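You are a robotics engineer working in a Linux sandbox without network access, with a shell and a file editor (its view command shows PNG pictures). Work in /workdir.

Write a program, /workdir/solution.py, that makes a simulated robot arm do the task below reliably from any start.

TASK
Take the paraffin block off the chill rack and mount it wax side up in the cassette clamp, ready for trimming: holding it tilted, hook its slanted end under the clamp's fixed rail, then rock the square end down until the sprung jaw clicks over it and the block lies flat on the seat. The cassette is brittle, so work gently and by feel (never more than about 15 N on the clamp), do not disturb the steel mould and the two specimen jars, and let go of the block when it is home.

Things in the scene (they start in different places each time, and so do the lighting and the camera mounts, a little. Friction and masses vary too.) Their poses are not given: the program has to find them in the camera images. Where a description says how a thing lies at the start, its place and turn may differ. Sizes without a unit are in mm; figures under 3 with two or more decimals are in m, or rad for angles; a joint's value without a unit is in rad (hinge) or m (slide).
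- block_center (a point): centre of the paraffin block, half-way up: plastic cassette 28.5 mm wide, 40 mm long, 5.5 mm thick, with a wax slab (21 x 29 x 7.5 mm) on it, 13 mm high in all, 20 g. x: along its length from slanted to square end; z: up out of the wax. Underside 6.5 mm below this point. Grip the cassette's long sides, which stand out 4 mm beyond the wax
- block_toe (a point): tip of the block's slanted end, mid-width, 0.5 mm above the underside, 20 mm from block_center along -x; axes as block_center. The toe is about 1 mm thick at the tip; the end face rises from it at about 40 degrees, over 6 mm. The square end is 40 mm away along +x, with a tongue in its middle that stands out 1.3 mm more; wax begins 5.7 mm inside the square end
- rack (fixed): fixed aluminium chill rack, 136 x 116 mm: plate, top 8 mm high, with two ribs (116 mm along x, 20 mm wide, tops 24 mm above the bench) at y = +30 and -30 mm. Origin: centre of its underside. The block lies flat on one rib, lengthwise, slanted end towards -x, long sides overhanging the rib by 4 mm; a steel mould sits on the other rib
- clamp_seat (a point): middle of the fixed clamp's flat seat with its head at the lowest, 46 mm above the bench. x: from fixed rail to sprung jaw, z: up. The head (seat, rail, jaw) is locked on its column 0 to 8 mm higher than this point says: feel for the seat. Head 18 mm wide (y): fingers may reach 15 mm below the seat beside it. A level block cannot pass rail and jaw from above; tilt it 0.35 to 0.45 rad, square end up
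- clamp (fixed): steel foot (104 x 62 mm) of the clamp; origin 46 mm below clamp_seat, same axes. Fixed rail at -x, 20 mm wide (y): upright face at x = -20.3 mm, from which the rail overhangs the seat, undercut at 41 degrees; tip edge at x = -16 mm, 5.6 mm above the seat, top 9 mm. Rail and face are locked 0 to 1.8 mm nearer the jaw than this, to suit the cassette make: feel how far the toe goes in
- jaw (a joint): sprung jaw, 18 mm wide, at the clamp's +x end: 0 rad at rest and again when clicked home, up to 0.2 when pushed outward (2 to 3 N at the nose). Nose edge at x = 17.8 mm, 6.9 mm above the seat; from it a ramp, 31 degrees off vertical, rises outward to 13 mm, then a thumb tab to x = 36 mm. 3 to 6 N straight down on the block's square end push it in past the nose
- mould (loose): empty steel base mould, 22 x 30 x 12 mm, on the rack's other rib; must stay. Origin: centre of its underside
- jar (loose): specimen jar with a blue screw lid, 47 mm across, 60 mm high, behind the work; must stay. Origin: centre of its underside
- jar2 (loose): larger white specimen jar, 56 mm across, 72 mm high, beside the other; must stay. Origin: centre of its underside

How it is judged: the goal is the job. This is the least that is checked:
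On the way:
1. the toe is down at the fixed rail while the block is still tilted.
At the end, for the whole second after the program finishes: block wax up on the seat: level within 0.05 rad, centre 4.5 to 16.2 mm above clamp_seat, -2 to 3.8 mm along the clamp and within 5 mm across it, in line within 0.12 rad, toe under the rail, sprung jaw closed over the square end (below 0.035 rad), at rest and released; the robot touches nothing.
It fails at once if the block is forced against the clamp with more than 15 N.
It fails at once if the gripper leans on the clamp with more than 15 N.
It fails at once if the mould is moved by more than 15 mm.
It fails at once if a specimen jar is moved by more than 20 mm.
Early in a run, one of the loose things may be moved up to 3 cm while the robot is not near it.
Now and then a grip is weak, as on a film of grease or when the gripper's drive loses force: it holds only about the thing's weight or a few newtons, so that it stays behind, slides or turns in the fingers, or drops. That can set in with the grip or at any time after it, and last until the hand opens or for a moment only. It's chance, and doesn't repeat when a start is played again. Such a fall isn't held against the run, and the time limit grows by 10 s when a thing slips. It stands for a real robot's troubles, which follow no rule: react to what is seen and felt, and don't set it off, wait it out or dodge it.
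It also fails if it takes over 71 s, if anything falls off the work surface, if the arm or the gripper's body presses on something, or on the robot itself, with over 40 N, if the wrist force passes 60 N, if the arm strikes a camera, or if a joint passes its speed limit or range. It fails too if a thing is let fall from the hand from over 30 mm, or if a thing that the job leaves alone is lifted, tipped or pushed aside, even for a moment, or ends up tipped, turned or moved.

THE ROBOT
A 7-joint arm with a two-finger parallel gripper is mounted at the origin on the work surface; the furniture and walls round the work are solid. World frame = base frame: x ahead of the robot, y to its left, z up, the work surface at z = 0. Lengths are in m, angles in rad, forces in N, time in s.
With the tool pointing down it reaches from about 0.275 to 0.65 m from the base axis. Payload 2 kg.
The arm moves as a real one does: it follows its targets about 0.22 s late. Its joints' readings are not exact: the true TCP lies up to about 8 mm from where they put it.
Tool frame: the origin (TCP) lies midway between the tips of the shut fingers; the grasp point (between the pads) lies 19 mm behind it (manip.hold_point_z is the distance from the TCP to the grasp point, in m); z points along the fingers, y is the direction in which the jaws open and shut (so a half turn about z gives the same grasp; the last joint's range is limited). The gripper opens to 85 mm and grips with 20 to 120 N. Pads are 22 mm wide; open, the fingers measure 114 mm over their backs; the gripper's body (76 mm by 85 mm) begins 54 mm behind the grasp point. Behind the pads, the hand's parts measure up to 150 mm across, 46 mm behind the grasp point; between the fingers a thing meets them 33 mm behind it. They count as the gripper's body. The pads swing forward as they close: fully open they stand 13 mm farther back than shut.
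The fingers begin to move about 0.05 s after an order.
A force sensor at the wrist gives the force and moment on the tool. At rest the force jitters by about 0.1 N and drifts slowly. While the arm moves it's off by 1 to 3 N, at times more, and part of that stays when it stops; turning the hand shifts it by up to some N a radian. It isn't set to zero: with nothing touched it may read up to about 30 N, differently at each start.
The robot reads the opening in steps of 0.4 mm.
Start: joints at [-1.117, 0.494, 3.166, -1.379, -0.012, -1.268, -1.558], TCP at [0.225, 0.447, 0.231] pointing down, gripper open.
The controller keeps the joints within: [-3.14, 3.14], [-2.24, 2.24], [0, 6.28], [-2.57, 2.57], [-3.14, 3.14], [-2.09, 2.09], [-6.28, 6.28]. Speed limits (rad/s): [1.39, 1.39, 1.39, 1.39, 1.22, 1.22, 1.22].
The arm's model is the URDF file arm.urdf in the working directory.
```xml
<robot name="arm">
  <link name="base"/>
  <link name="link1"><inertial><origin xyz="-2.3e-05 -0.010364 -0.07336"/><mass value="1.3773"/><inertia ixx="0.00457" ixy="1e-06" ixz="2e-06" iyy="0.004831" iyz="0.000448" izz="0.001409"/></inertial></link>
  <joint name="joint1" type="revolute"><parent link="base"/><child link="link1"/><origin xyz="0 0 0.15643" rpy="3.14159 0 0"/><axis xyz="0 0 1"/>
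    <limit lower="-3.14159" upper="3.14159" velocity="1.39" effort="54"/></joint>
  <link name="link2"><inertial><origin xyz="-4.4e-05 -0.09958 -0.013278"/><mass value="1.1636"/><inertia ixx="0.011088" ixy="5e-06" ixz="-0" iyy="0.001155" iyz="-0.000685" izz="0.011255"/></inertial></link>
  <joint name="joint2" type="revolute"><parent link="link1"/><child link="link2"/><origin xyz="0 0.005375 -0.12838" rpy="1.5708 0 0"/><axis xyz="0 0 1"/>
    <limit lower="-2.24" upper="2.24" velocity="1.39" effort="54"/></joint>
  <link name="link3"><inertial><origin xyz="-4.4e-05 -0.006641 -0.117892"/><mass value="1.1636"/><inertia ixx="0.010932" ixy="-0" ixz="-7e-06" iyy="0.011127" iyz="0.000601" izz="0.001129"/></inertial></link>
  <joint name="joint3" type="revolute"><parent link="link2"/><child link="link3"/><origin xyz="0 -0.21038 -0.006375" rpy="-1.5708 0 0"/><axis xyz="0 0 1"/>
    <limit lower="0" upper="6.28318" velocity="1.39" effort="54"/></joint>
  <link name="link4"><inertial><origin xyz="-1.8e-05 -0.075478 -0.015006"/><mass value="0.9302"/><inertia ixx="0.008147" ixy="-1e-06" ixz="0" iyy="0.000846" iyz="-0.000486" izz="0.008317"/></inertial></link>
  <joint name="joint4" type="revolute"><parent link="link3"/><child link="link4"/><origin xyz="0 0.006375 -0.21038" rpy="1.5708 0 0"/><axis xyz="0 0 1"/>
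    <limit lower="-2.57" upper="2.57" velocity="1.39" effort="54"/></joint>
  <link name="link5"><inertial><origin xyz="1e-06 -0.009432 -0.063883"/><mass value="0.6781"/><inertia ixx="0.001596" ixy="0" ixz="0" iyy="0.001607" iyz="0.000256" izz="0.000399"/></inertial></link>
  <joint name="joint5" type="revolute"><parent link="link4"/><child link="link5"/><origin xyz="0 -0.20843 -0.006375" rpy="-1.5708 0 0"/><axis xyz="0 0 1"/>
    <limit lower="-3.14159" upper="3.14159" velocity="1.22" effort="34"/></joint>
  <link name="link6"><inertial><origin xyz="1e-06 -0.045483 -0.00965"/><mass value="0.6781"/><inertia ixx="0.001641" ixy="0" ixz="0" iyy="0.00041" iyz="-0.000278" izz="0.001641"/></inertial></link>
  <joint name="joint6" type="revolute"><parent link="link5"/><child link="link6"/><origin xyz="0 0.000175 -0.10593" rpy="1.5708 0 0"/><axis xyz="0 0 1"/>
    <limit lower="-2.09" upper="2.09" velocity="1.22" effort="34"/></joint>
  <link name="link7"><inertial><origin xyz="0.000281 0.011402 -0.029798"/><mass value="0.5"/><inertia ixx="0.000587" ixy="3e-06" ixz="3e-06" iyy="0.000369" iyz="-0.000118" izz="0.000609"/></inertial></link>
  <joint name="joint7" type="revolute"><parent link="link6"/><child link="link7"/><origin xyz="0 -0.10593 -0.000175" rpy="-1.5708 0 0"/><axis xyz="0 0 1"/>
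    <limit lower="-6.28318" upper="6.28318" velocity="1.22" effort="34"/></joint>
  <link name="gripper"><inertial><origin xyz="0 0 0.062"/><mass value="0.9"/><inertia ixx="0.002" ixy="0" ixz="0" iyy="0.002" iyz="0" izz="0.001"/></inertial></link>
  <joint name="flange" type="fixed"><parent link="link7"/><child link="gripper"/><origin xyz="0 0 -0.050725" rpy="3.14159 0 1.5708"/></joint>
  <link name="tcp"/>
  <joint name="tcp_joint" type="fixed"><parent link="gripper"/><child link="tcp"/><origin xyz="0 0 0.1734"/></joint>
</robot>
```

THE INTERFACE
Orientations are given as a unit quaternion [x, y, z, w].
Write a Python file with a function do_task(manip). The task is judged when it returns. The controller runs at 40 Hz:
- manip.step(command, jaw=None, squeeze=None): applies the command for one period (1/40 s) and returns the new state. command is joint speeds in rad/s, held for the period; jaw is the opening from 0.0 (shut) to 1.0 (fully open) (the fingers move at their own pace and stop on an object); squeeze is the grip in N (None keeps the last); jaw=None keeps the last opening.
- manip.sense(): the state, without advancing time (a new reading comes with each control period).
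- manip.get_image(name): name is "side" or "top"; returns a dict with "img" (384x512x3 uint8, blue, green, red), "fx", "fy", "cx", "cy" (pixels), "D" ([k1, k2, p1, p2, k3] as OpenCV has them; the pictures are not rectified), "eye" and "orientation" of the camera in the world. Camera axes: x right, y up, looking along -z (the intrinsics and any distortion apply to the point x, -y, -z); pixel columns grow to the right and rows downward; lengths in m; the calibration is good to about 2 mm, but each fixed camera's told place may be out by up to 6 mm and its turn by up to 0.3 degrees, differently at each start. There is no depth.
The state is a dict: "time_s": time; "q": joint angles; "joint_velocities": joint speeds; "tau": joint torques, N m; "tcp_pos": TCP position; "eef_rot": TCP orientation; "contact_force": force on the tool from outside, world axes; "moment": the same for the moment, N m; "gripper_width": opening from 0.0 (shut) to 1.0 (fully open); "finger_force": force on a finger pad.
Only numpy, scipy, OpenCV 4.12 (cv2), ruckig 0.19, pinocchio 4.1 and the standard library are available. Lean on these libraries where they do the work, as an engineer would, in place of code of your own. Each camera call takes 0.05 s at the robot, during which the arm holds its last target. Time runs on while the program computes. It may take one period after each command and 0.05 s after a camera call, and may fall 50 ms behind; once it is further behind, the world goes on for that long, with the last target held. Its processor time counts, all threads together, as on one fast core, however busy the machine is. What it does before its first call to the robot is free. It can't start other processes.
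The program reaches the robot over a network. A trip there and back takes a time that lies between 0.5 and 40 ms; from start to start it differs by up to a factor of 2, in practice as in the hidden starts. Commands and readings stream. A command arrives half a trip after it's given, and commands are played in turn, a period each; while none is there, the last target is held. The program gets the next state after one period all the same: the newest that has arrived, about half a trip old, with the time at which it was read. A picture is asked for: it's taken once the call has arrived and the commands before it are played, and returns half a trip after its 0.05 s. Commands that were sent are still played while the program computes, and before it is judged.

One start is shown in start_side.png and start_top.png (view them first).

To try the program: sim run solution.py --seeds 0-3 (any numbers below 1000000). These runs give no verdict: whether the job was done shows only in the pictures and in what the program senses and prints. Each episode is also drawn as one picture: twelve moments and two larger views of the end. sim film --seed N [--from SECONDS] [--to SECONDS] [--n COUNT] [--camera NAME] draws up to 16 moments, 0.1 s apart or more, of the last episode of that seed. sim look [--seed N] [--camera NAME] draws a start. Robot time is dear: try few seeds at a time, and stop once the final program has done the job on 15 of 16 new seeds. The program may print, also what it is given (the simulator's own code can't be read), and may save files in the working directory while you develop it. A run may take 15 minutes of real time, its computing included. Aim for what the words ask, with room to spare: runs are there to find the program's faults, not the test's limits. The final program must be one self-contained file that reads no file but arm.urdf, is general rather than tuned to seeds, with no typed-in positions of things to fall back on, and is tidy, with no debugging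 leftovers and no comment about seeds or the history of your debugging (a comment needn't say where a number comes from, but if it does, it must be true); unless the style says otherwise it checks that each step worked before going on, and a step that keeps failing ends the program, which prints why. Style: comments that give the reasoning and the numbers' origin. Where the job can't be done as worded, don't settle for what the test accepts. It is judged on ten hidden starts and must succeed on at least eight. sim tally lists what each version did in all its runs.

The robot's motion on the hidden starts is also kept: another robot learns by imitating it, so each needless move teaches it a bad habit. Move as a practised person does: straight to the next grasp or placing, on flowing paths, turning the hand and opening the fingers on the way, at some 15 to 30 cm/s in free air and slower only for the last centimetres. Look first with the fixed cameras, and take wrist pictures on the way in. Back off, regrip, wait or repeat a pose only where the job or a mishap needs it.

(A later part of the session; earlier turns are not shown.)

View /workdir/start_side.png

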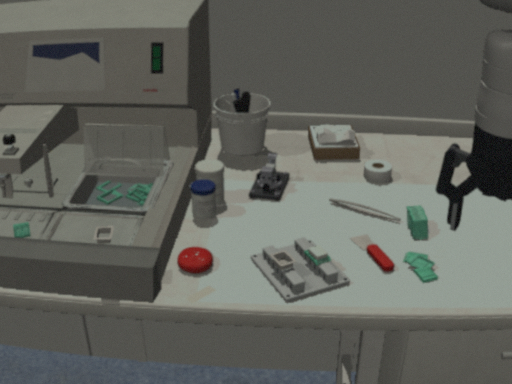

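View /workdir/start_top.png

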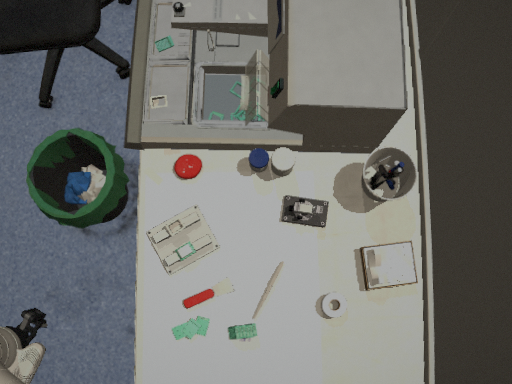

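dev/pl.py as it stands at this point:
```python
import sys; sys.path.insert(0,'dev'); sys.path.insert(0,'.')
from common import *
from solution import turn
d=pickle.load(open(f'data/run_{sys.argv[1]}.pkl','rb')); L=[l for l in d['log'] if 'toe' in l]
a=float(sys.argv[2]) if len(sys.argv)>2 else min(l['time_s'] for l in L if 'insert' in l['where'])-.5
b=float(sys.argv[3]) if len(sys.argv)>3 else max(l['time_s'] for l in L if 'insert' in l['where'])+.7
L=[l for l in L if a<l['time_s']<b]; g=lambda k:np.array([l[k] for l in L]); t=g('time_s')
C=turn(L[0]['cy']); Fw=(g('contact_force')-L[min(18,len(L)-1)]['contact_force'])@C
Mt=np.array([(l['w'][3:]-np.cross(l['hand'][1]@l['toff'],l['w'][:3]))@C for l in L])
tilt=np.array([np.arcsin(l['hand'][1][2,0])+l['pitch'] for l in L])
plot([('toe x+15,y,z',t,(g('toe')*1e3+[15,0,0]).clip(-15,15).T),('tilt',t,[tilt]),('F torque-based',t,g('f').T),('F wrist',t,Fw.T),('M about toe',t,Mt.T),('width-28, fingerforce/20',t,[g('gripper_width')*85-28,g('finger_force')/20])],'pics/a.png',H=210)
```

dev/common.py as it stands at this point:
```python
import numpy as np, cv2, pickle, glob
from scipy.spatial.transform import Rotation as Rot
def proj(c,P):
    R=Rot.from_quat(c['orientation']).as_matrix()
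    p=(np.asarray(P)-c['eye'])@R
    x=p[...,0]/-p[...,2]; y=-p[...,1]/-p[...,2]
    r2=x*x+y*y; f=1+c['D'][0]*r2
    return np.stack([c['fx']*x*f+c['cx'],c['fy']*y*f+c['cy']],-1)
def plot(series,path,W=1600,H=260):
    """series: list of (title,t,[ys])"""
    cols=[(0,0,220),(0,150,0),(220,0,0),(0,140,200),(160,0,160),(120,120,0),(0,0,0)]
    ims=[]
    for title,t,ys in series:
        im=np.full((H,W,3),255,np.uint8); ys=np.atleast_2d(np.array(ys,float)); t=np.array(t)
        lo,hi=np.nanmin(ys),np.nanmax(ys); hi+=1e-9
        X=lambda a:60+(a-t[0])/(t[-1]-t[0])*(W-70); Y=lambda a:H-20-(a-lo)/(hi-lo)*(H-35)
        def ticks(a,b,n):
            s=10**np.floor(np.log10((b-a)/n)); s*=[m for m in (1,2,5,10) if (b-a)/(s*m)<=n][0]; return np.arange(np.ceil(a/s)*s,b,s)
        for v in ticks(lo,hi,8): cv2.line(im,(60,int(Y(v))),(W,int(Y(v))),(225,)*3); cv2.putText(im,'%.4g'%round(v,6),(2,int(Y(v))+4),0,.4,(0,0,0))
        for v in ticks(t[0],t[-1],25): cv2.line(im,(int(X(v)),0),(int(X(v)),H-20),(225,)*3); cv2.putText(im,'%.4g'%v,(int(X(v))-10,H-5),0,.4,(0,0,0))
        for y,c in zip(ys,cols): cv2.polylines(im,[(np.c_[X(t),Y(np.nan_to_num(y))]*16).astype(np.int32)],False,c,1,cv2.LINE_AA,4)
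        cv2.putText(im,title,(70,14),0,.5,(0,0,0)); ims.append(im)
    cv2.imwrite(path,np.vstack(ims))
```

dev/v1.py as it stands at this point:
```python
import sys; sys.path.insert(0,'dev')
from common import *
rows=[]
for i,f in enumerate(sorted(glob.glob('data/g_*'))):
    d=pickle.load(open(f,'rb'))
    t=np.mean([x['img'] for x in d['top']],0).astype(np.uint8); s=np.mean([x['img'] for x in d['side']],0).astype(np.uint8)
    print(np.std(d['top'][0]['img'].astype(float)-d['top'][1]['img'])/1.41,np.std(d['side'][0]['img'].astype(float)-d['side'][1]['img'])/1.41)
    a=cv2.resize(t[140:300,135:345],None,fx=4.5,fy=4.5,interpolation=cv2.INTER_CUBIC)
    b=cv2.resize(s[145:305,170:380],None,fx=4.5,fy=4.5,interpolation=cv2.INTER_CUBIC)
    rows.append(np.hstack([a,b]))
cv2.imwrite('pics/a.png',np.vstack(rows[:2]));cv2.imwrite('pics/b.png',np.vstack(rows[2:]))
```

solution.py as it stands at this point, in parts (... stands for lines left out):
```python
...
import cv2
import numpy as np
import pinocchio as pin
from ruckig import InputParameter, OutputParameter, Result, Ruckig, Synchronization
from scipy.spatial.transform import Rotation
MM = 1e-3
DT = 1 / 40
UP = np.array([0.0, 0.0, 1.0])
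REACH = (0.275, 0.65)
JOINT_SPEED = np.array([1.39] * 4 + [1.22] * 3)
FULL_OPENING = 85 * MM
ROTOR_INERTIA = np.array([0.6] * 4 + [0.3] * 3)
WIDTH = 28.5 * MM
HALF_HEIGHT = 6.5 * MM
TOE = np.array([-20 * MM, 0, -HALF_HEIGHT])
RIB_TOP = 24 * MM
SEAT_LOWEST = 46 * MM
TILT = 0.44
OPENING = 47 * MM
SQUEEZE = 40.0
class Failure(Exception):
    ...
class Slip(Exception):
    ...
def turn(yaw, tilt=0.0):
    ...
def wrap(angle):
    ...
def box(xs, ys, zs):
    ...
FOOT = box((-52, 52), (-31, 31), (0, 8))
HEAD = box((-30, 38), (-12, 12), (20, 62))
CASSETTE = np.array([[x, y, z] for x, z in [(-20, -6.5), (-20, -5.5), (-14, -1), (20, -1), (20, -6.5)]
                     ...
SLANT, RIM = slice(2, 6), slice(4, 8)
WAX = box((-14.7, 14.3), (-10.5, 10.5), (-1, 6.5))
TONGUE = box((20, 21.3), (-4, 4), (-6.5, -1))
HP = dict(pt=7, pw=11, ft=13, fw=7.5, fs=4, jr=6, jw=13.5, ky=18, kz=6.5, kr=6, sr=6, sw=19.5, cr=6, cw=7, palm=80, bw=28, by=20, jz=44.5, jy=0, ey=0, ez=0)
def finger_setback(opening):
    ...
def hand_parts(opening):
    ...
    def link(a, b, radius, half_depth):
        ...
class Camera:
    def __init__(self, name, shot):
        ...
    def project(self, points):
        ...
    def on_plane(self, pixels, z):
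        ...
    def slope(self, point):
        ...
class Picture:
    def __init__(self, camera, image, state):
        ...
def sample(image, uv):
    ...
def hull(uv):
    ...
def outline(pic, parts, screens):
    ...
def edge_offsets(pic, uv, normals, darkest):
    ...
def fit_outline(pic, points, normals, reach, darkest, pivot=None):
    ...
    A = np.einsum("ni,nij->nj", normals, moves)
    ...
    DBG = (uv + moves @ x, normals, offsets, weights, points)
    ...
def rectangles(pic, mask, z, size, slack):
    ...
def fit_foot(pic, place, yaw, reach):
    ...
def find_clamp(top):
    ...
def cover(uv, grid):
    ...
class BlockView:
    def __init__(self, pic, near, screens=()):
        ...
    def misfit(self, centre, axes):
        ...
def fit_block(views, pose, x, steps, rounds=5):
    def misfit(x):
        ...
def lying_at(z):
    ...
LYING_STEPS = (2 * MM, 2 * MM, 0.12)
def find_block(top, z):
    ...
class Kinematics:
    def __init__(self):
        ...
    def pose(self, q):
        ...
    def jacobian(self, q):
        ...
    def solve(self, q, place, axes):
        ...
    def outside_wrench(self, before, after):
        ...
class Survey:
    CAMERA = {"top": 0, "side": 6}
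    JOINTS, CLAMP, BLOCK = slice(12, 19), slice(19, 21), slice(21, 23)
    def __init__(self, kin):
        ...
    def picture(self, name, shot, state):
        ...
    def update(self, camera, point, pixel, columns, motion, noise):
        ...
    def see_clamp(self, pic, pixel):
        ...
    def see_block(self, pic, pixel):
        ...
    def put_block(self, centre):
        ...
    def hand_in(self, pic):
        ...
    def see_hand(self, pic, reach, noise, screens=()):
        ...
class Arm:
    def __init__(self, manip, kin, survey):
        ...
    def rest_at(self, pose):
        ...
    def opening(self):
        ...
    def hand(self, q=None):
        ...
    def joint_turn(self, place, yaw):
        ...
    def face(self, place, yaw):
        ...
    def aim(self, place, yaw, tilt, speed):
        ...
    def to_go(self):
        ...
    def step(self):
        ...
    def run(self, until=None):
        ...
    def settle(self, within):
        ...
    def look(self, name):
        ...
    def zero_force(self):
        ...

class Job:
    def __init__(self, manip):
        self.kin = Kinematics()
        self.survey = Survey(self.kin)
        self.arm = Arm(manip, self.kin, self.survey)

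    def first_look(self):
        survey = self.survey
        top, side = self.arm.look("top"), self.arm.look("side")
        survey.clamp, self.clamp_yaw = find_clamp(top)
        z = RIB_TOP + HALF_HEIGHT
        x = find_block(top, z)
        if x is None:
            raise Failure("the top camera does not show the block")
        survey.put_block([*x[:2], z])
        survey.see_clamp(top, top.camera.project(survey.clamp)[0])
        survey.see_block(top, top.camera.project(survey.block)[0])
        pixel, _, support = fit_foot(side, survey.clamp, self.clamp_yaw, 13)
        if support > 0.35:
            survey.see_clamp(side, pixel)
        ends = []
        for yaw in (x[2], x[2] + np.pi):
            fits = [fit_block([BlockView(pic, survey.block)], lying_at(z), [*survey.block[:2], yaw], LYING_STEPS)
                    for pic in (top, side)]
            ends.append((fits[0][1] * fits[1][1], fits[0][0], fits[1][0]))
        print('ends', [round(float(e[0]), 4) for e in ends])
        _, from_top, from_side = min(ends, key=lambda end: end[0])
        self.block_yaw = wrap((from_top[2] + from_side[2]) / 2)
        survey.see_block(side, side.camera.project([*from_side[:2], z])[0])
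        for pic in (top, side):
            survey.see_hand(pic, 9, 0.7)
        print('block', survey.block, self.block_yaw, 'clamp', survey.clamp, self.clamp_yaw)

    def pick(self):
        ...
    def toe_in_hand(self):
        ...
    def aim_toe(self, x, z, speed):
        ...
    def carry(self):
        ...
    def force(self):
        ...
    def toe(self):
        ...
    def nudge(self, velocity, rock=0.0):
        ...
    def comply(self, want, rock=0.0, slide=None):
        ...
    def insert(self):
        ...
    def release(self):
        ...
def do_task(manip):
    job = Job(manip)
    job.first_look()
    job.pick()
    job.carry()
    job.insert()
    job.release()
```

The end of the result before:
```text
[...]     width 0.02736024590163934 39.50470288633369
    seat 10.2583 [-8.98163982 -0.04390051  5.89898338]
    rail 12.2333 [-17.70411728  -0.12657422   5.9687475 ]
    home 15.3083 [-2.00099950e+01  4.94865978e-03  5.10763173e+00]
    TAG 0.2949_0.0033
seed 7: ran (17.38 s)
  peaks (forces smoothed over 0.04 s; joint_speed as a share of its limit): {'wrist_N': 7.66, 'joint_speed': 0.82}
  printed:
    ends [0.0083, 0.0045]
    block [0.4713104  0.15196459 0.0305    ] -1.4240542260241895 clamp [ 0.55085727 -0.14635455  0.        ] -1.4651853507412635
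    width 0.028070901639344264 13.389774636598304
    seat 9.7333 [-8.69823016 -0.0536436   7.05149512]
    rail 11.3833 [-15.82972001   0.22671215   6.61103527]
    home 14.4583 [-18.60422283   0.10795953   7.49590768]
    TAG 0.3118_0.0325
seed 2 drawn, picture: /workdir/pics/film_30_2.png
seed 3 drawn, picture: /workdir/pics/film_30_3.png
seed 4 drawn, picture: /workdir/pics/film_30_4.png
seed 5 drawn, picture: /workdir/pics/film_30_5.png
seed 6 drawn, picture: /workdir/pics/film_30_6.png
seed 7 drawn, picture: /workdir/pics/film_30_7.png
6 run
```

```bash
cd /workdir; python3 dev/pl.py 7 4 16; cat > dev/ov.py <<'E'
import sys; sys.path.insert(0,'dev'); sys.path.insert(0,'.')
from common import *
import solution as S
def load(seed):
    d=pickle.load(open(f'data/run_{seed}.pkl','rb')); kin=S.Kinematics(); sv=S.Survey(kin); P=[]
    for p in d['pics']:
        pic=sv.picture(p['name'],p['shot'],p['s']); pic.raw=p; P.append(pic)
    for n,(e,a) in d['cams'].items(): sv.cameras[n].eye=e; sv.cameras[n].axes=a
    sv.joint_error=d['je']; sv.clamp=d['clamp']
    return d,sv,P
def crop(pic,pt,w=36,k=5,up=10):
    u,v=np.round(pic.camera.project(pt)[0]); v-=up
    c=cv2.resize(cv2.getRectSubPix(pic.raw['shot']['img'],(2*w+1,2*w+1),(u,v)),None,fx=k,fy=k,interpolation=cv2.INTER_CUBIC)
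    c=(255*(c/(1.25*pic.white)).clip(0,1)**.8).astype(np.uint8)
    return c,lambda p:tuple(np.round((p-[u-w,v-w]+.5)*k-.5).astype(int))
if __name__=='__main__':
    rows=[]
    for s in sys.argv[1:]:
        d,sv,P=load(s); r=[]
        for pic in [p for p in P if p.camera.name=='side'][-5:]:
            pt=sv.kin.pose(pic.q)[0]
            if pic.raw['where']!='pick': pt=sv.clamp+[0,0,.055]
            c,_=crop(pic,pt); cv2.putText(c,'%s %.1f'%(s,pic.raw['s']['time_s']),(5,20),0,.6,(0,255,255),2); r.append(c)
        rows.append(np.hstack(r))
    cv2.imwrite('pics/b.png',np.vstack(rows))
E
python3 dev/ov.py 1 2 3 7
```

View /workdir/pics/a.png

View /workdir/pics/b.png

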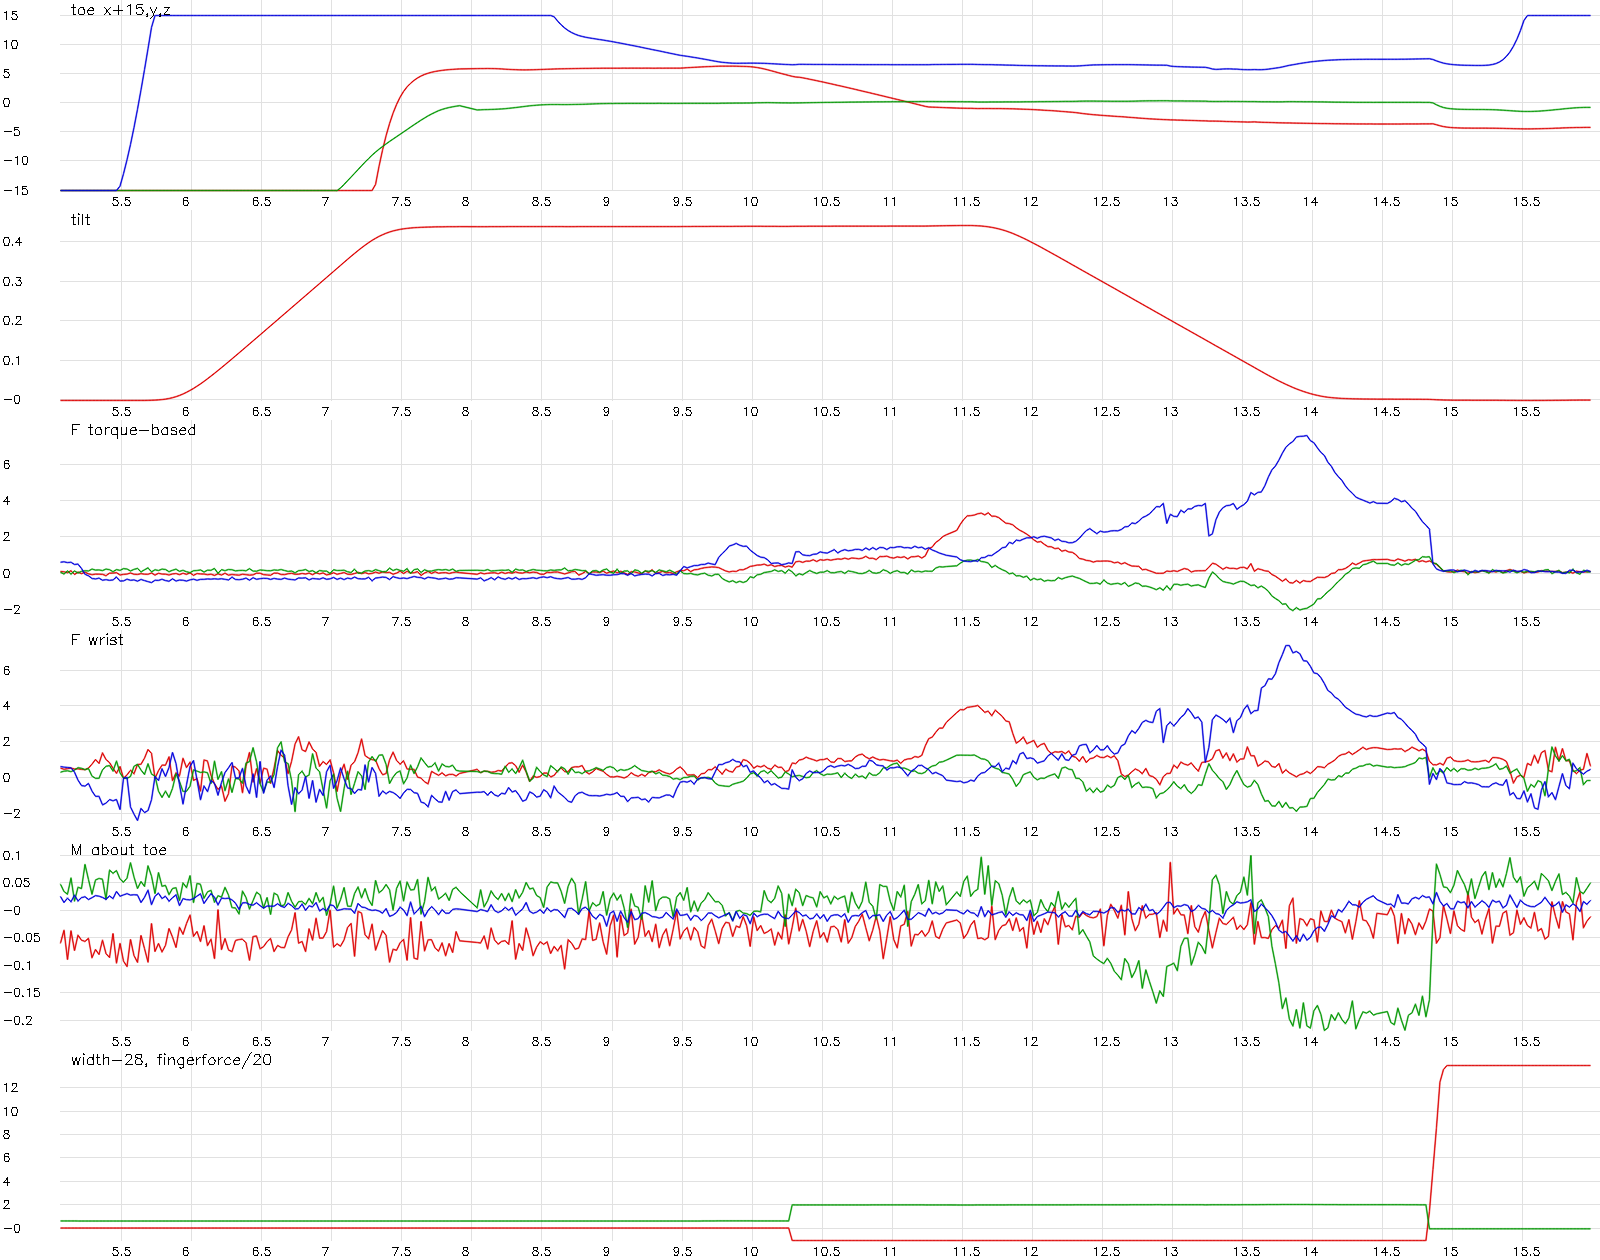

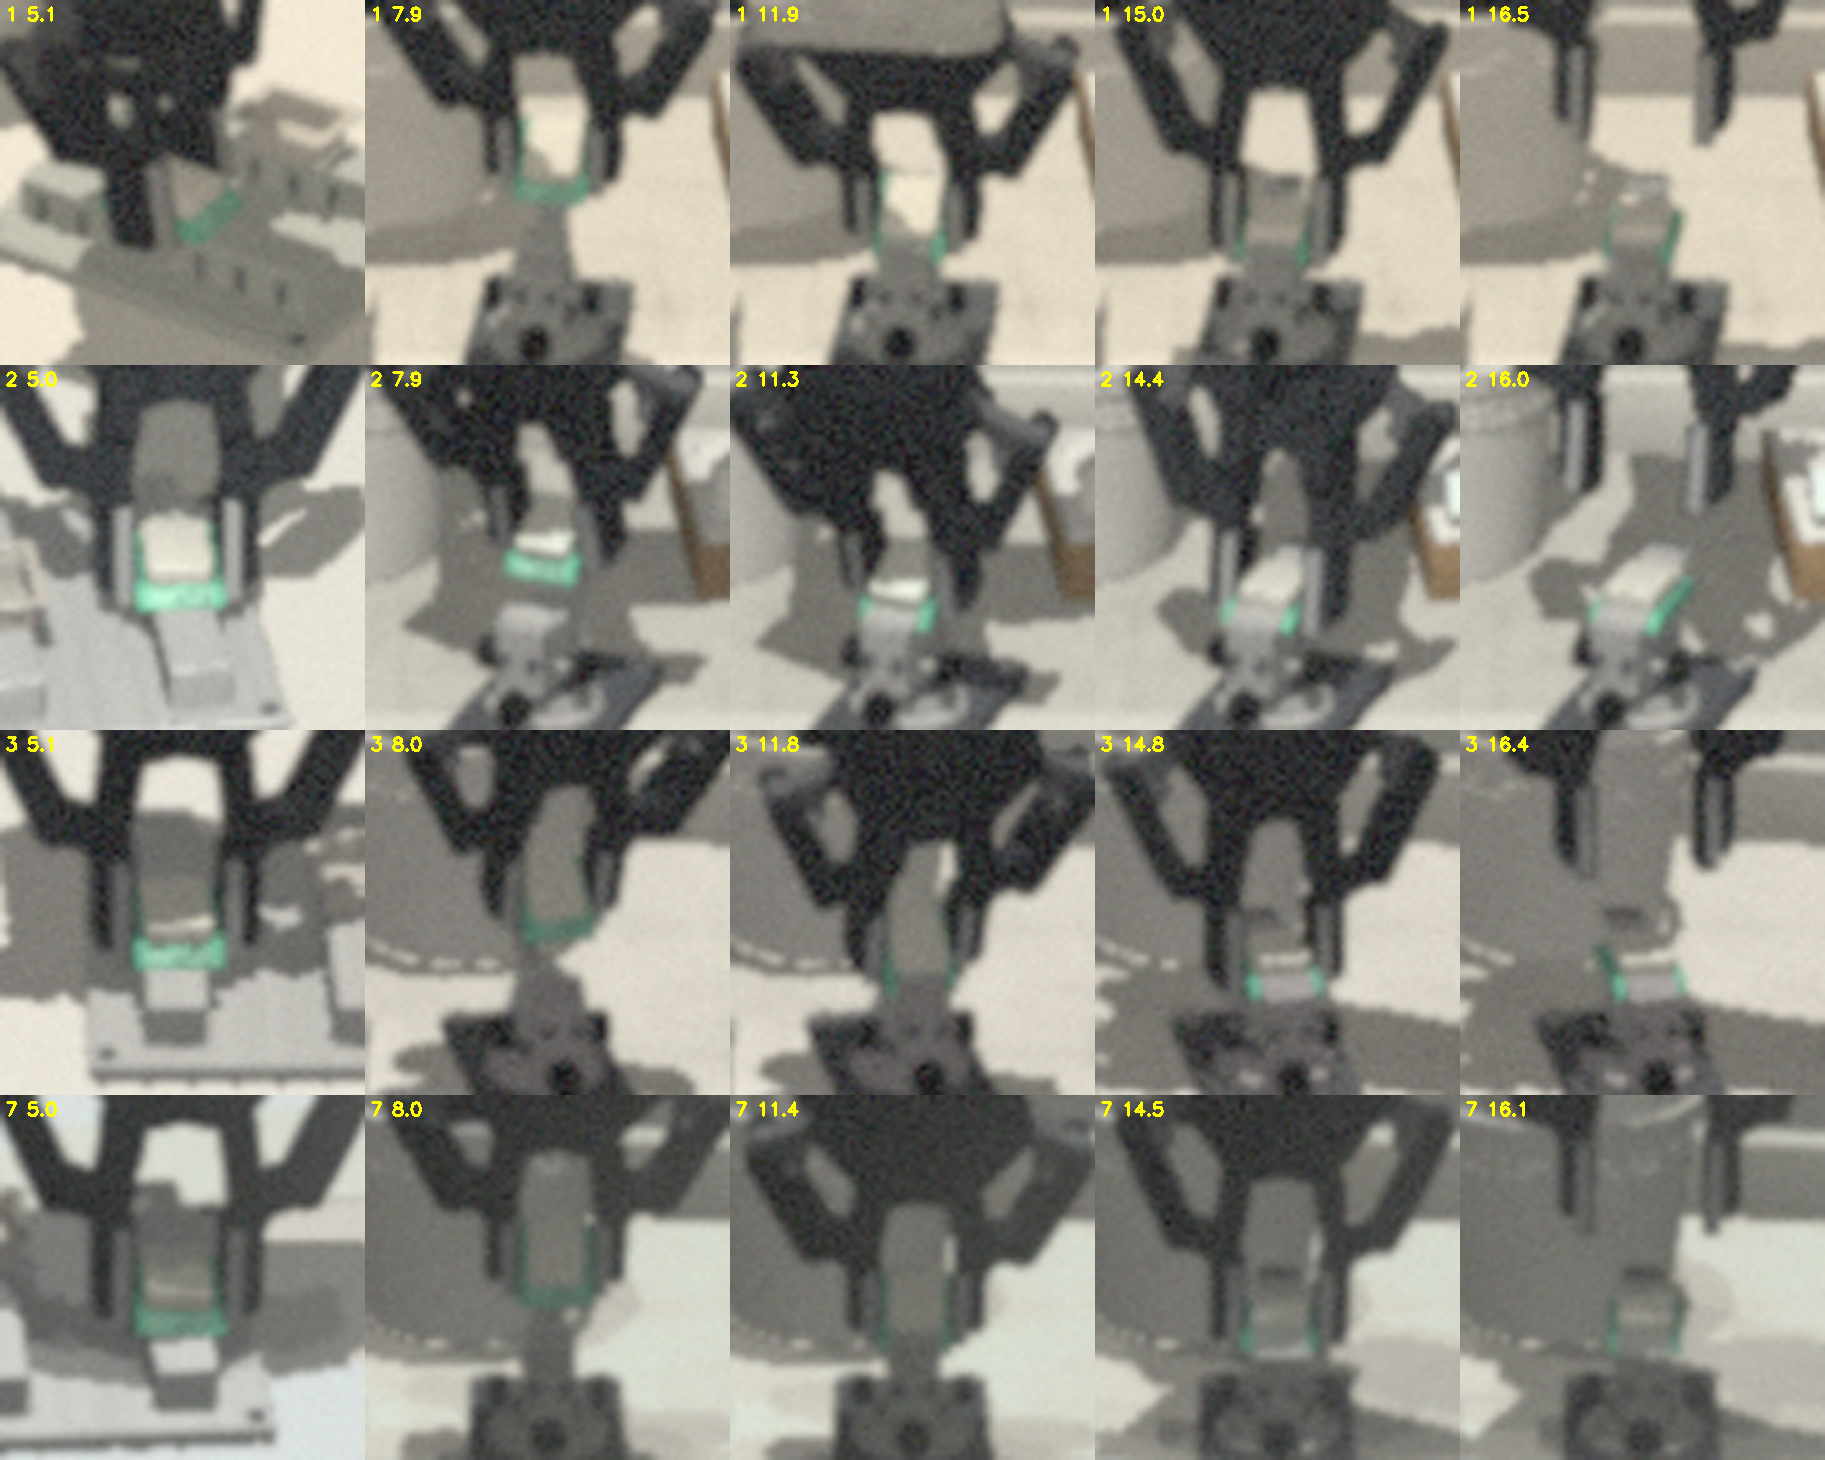

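```bash
cd /workdir; export OMP_NUM_THREADS=1; cat > dev/sig.py <<'E'
import sys; sys.path.insert(0,'dev'); sys.path.insert(0,'.')
from common import *
from solution import turn
from scipy.ndimage import uniform_filter1d as uf
S=[]
for s in sys.argv[1:]:
    d=pickle.load(open(f'data/run_{s}.pkl','rb')); L=[l for l in d['log'] if 'insert' in l['where']]
    g=lambda k:np.array([l[k] for l in L]); C=turn(L[0]['cy'])
    Mt=np.array([(l['w'][3:]-np.cross(l['hand'][1]@l['toff'],l['w'][:3]))@C for l in L])
    tilt=np.array([np.arcsin(l['hand'][1][2,0])+l['pitch'] for l in L]); m=tilt<.43
    S.append((f'{s} Fx Fz heel toe_z',-tilt[m],[g('f')[m,0],uf(-Mt[:,1],3)[m]/.04,g('f')[m,2],(g('toe')[m,2]-g('toe')[m,2][0])*1e3]))
plot(S,'pics/a.png',W=1300,H=190)
E
python3 dev/sig.py 0 1 2 3 4 5 6 7
cat > dev/mass.py <<'E'
import sys; sys.path.insert(0,'dev'); sys.path.insert(0,'.')
from common import *
import solution as S, pinocchio as pin
k=S.Kinematics(); A=[];b=[]
for s in range(8):
    L=pickle.load(open(f'data/run_{s}.pkl','rb'))['log']
    for l0,l1 in zip(L,L[1:]):
        if l1['time_s']-l0['time_s']>.03 or not ('pick' in l1['where'] and l1['gripper_width']>.5 and l1['gripper_width']<.6 or 'carry' in l1['where'] and l1['toe'][2]>0): continue
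        q,v,tau=((l0[x]+l1[x])/2 for x in ('q','joint_velocities','tau')); a=(l1['joint_velocities']-l0['joint_velocities'])/.025
        r=tau-pin.rnea(k.model,k.data,q,v,a)-S.ROTOR_INERTIA*a
        Y=pin.computeJointTorqueRegressor(k.model,k.data,q,v,a)[:,60:64].copy()
        A.append(np.c_[Y,Y*('carry' in l1['where']),np.diag(v)]); b.append(r)
A=np.vstack(A);b=np.concatenate(b); x=np.linalg.lstsq(A,b,rcond=None)[0]; print(x.round(5),b.std(),(b-A@x).std())
E
python3 dev/mass.py
cat > dev/ht.py <<'E'
import sys; sys.path.insert(0,'dev'); sys.path.insert(0,'.')
from ov import *
V=[]
for s in range(8):
    d,sv,P=load(s)
    for pic in P:
        if pic.raw['where']=='first_look' or (pic.camera.name=='side' and pic.raw['where'] in('pick','carry','release') and sv.kin.pose(pic.q)[0][2]>.04 and np.abs(pic.raw['s']['joint_velocities']).max()<.1): V.append((sv,pic))
print(len(V))
def cost(show=False):
    tot=0; T=[]
    for sv,pic in V:
        f,b=sv.hand_in(pic); pts,n=S.outline(pic,f,b); x,fo=S.fit_outline(pic,pts,n,3,.55); uv,n,o,w,_=S.DBG
        o,w=S.edge_offsets(pic,uv,n,.55); w=w*(pic.camera.name=='side' or 1)
        tot+=np.sum(w*o*o/(o*o+.6))/(w.sum()+1e-9)
        if show:
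            c,m=crop(pic,pts.mean(0),45,4,0)
            for p,oo,ww in zip(uv,o,w): cv2.circle(c,m(p),1,(0,0,255) if ww<.1 else (0,255,0) if abs(oo)<.6 else (0,255,255) if oo>0 else (255,100,0),-1)
            T.append(c)
    if show: cv2.imwrite('pics/b.png',np.vstack([np.hstack(T[i*5:i*5+5]) for i in range(4)]))
    return tot/len(V)
best=cost(); print(best)
for step in (2,1,1,.5):
    for k in S.HP:
        if k in('kr','bw','by','palm'): continue
        for sg in (1,-1):
            moved=False
            while True:
                S.HP[k]+=sg*step; c=cost()
                if c<best-3e-4: best=c; moved=True
                else: S.HP[k]-=sg*step; break
            if moved: break
    print(best,S.HP,flush=True)
cost(True)
E
time python3 dev/ht.py
```

View /workdir/pics/a.png

View /workdir/pics/b.png

```text
[ 0.00915  0.00026 -0.00088  0.01936  0.02159 -0.00023  0.00076 -0.02485
  0.06188  0.06921  0.15298  0.06086  0.01211  0.03275  0.0107 ] 0.05945118080601346 0.036437826391078544
56
0.28524354430616305
0.24235422437557477 {'pt': 7, 'pw': 9, 'ft': 13, 'fw': 7.5, 'fs': 6, 'jr': 6, 'jw': 11.5, 'ky': 18, 'kz': 4.5, 'kr': 6, 'sr': 4, 'sw': 19.5, 'cr': 6, 'cw': 7, 'palm': 80, 'bw': 28, 'by': 20, 'jz': 46.5, 'jy': 0, 'ey': -6, 'ez': 0}
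0.22046230013607712 {'pt': 7, 'pw': 9, 'ft': 13, 'fw': 7.5, 'fs': 7, 'jr': 7, 'jw': 11.5, 'ky': 18, 'kz': 5.5, 'kr': 6, 'sr': 5, 'sw': 18.5, 'cr': 6, 'cw': 7, 'palm': 80, 'bw': 28, 'by': 20, 'jz': 46.5, 'jy': 0, 'ey': -6, 'ez': 0}
0.22046230013607712 {'pt': 7, 'pw': 9, 'ft': 13, 'fw': 7.5, 'fs': 7, 'jr': 7, 'jw': 11.5, 'ky': 18, 'kz': 5.5, 'kr': 6, 'sr': 5, 'sw': 18.5, 'cr': 6, 'cw': 7, 'palm': 80, 'bw': 28, 'by': 20, 'jz': 46.5, 'jy': 0, 'ey': -6, 'ez': 0}
0.21457342258259987 {'pt': 7.0, 'pw': 9.5, 'ft': 13.0, 'fw': 7.0, 'fs': 7.0, 'jr': 7.0, 'jw': 11.5, 'ky': 18.0, 'kz': 5.5, 'kr': 6, 'sr': 5.0, 'sw': 18.5, 'cr': 6.5, 'cw': 7.0, 'palm': 80, 'bw': 28, 'by': 20, 'jz': 46.5, 'jy': 0.0, 'ey': -6.0, 'ez': 0.0}

real	1m35.742s
user	1m29.683s
sys	0m0.573s
```

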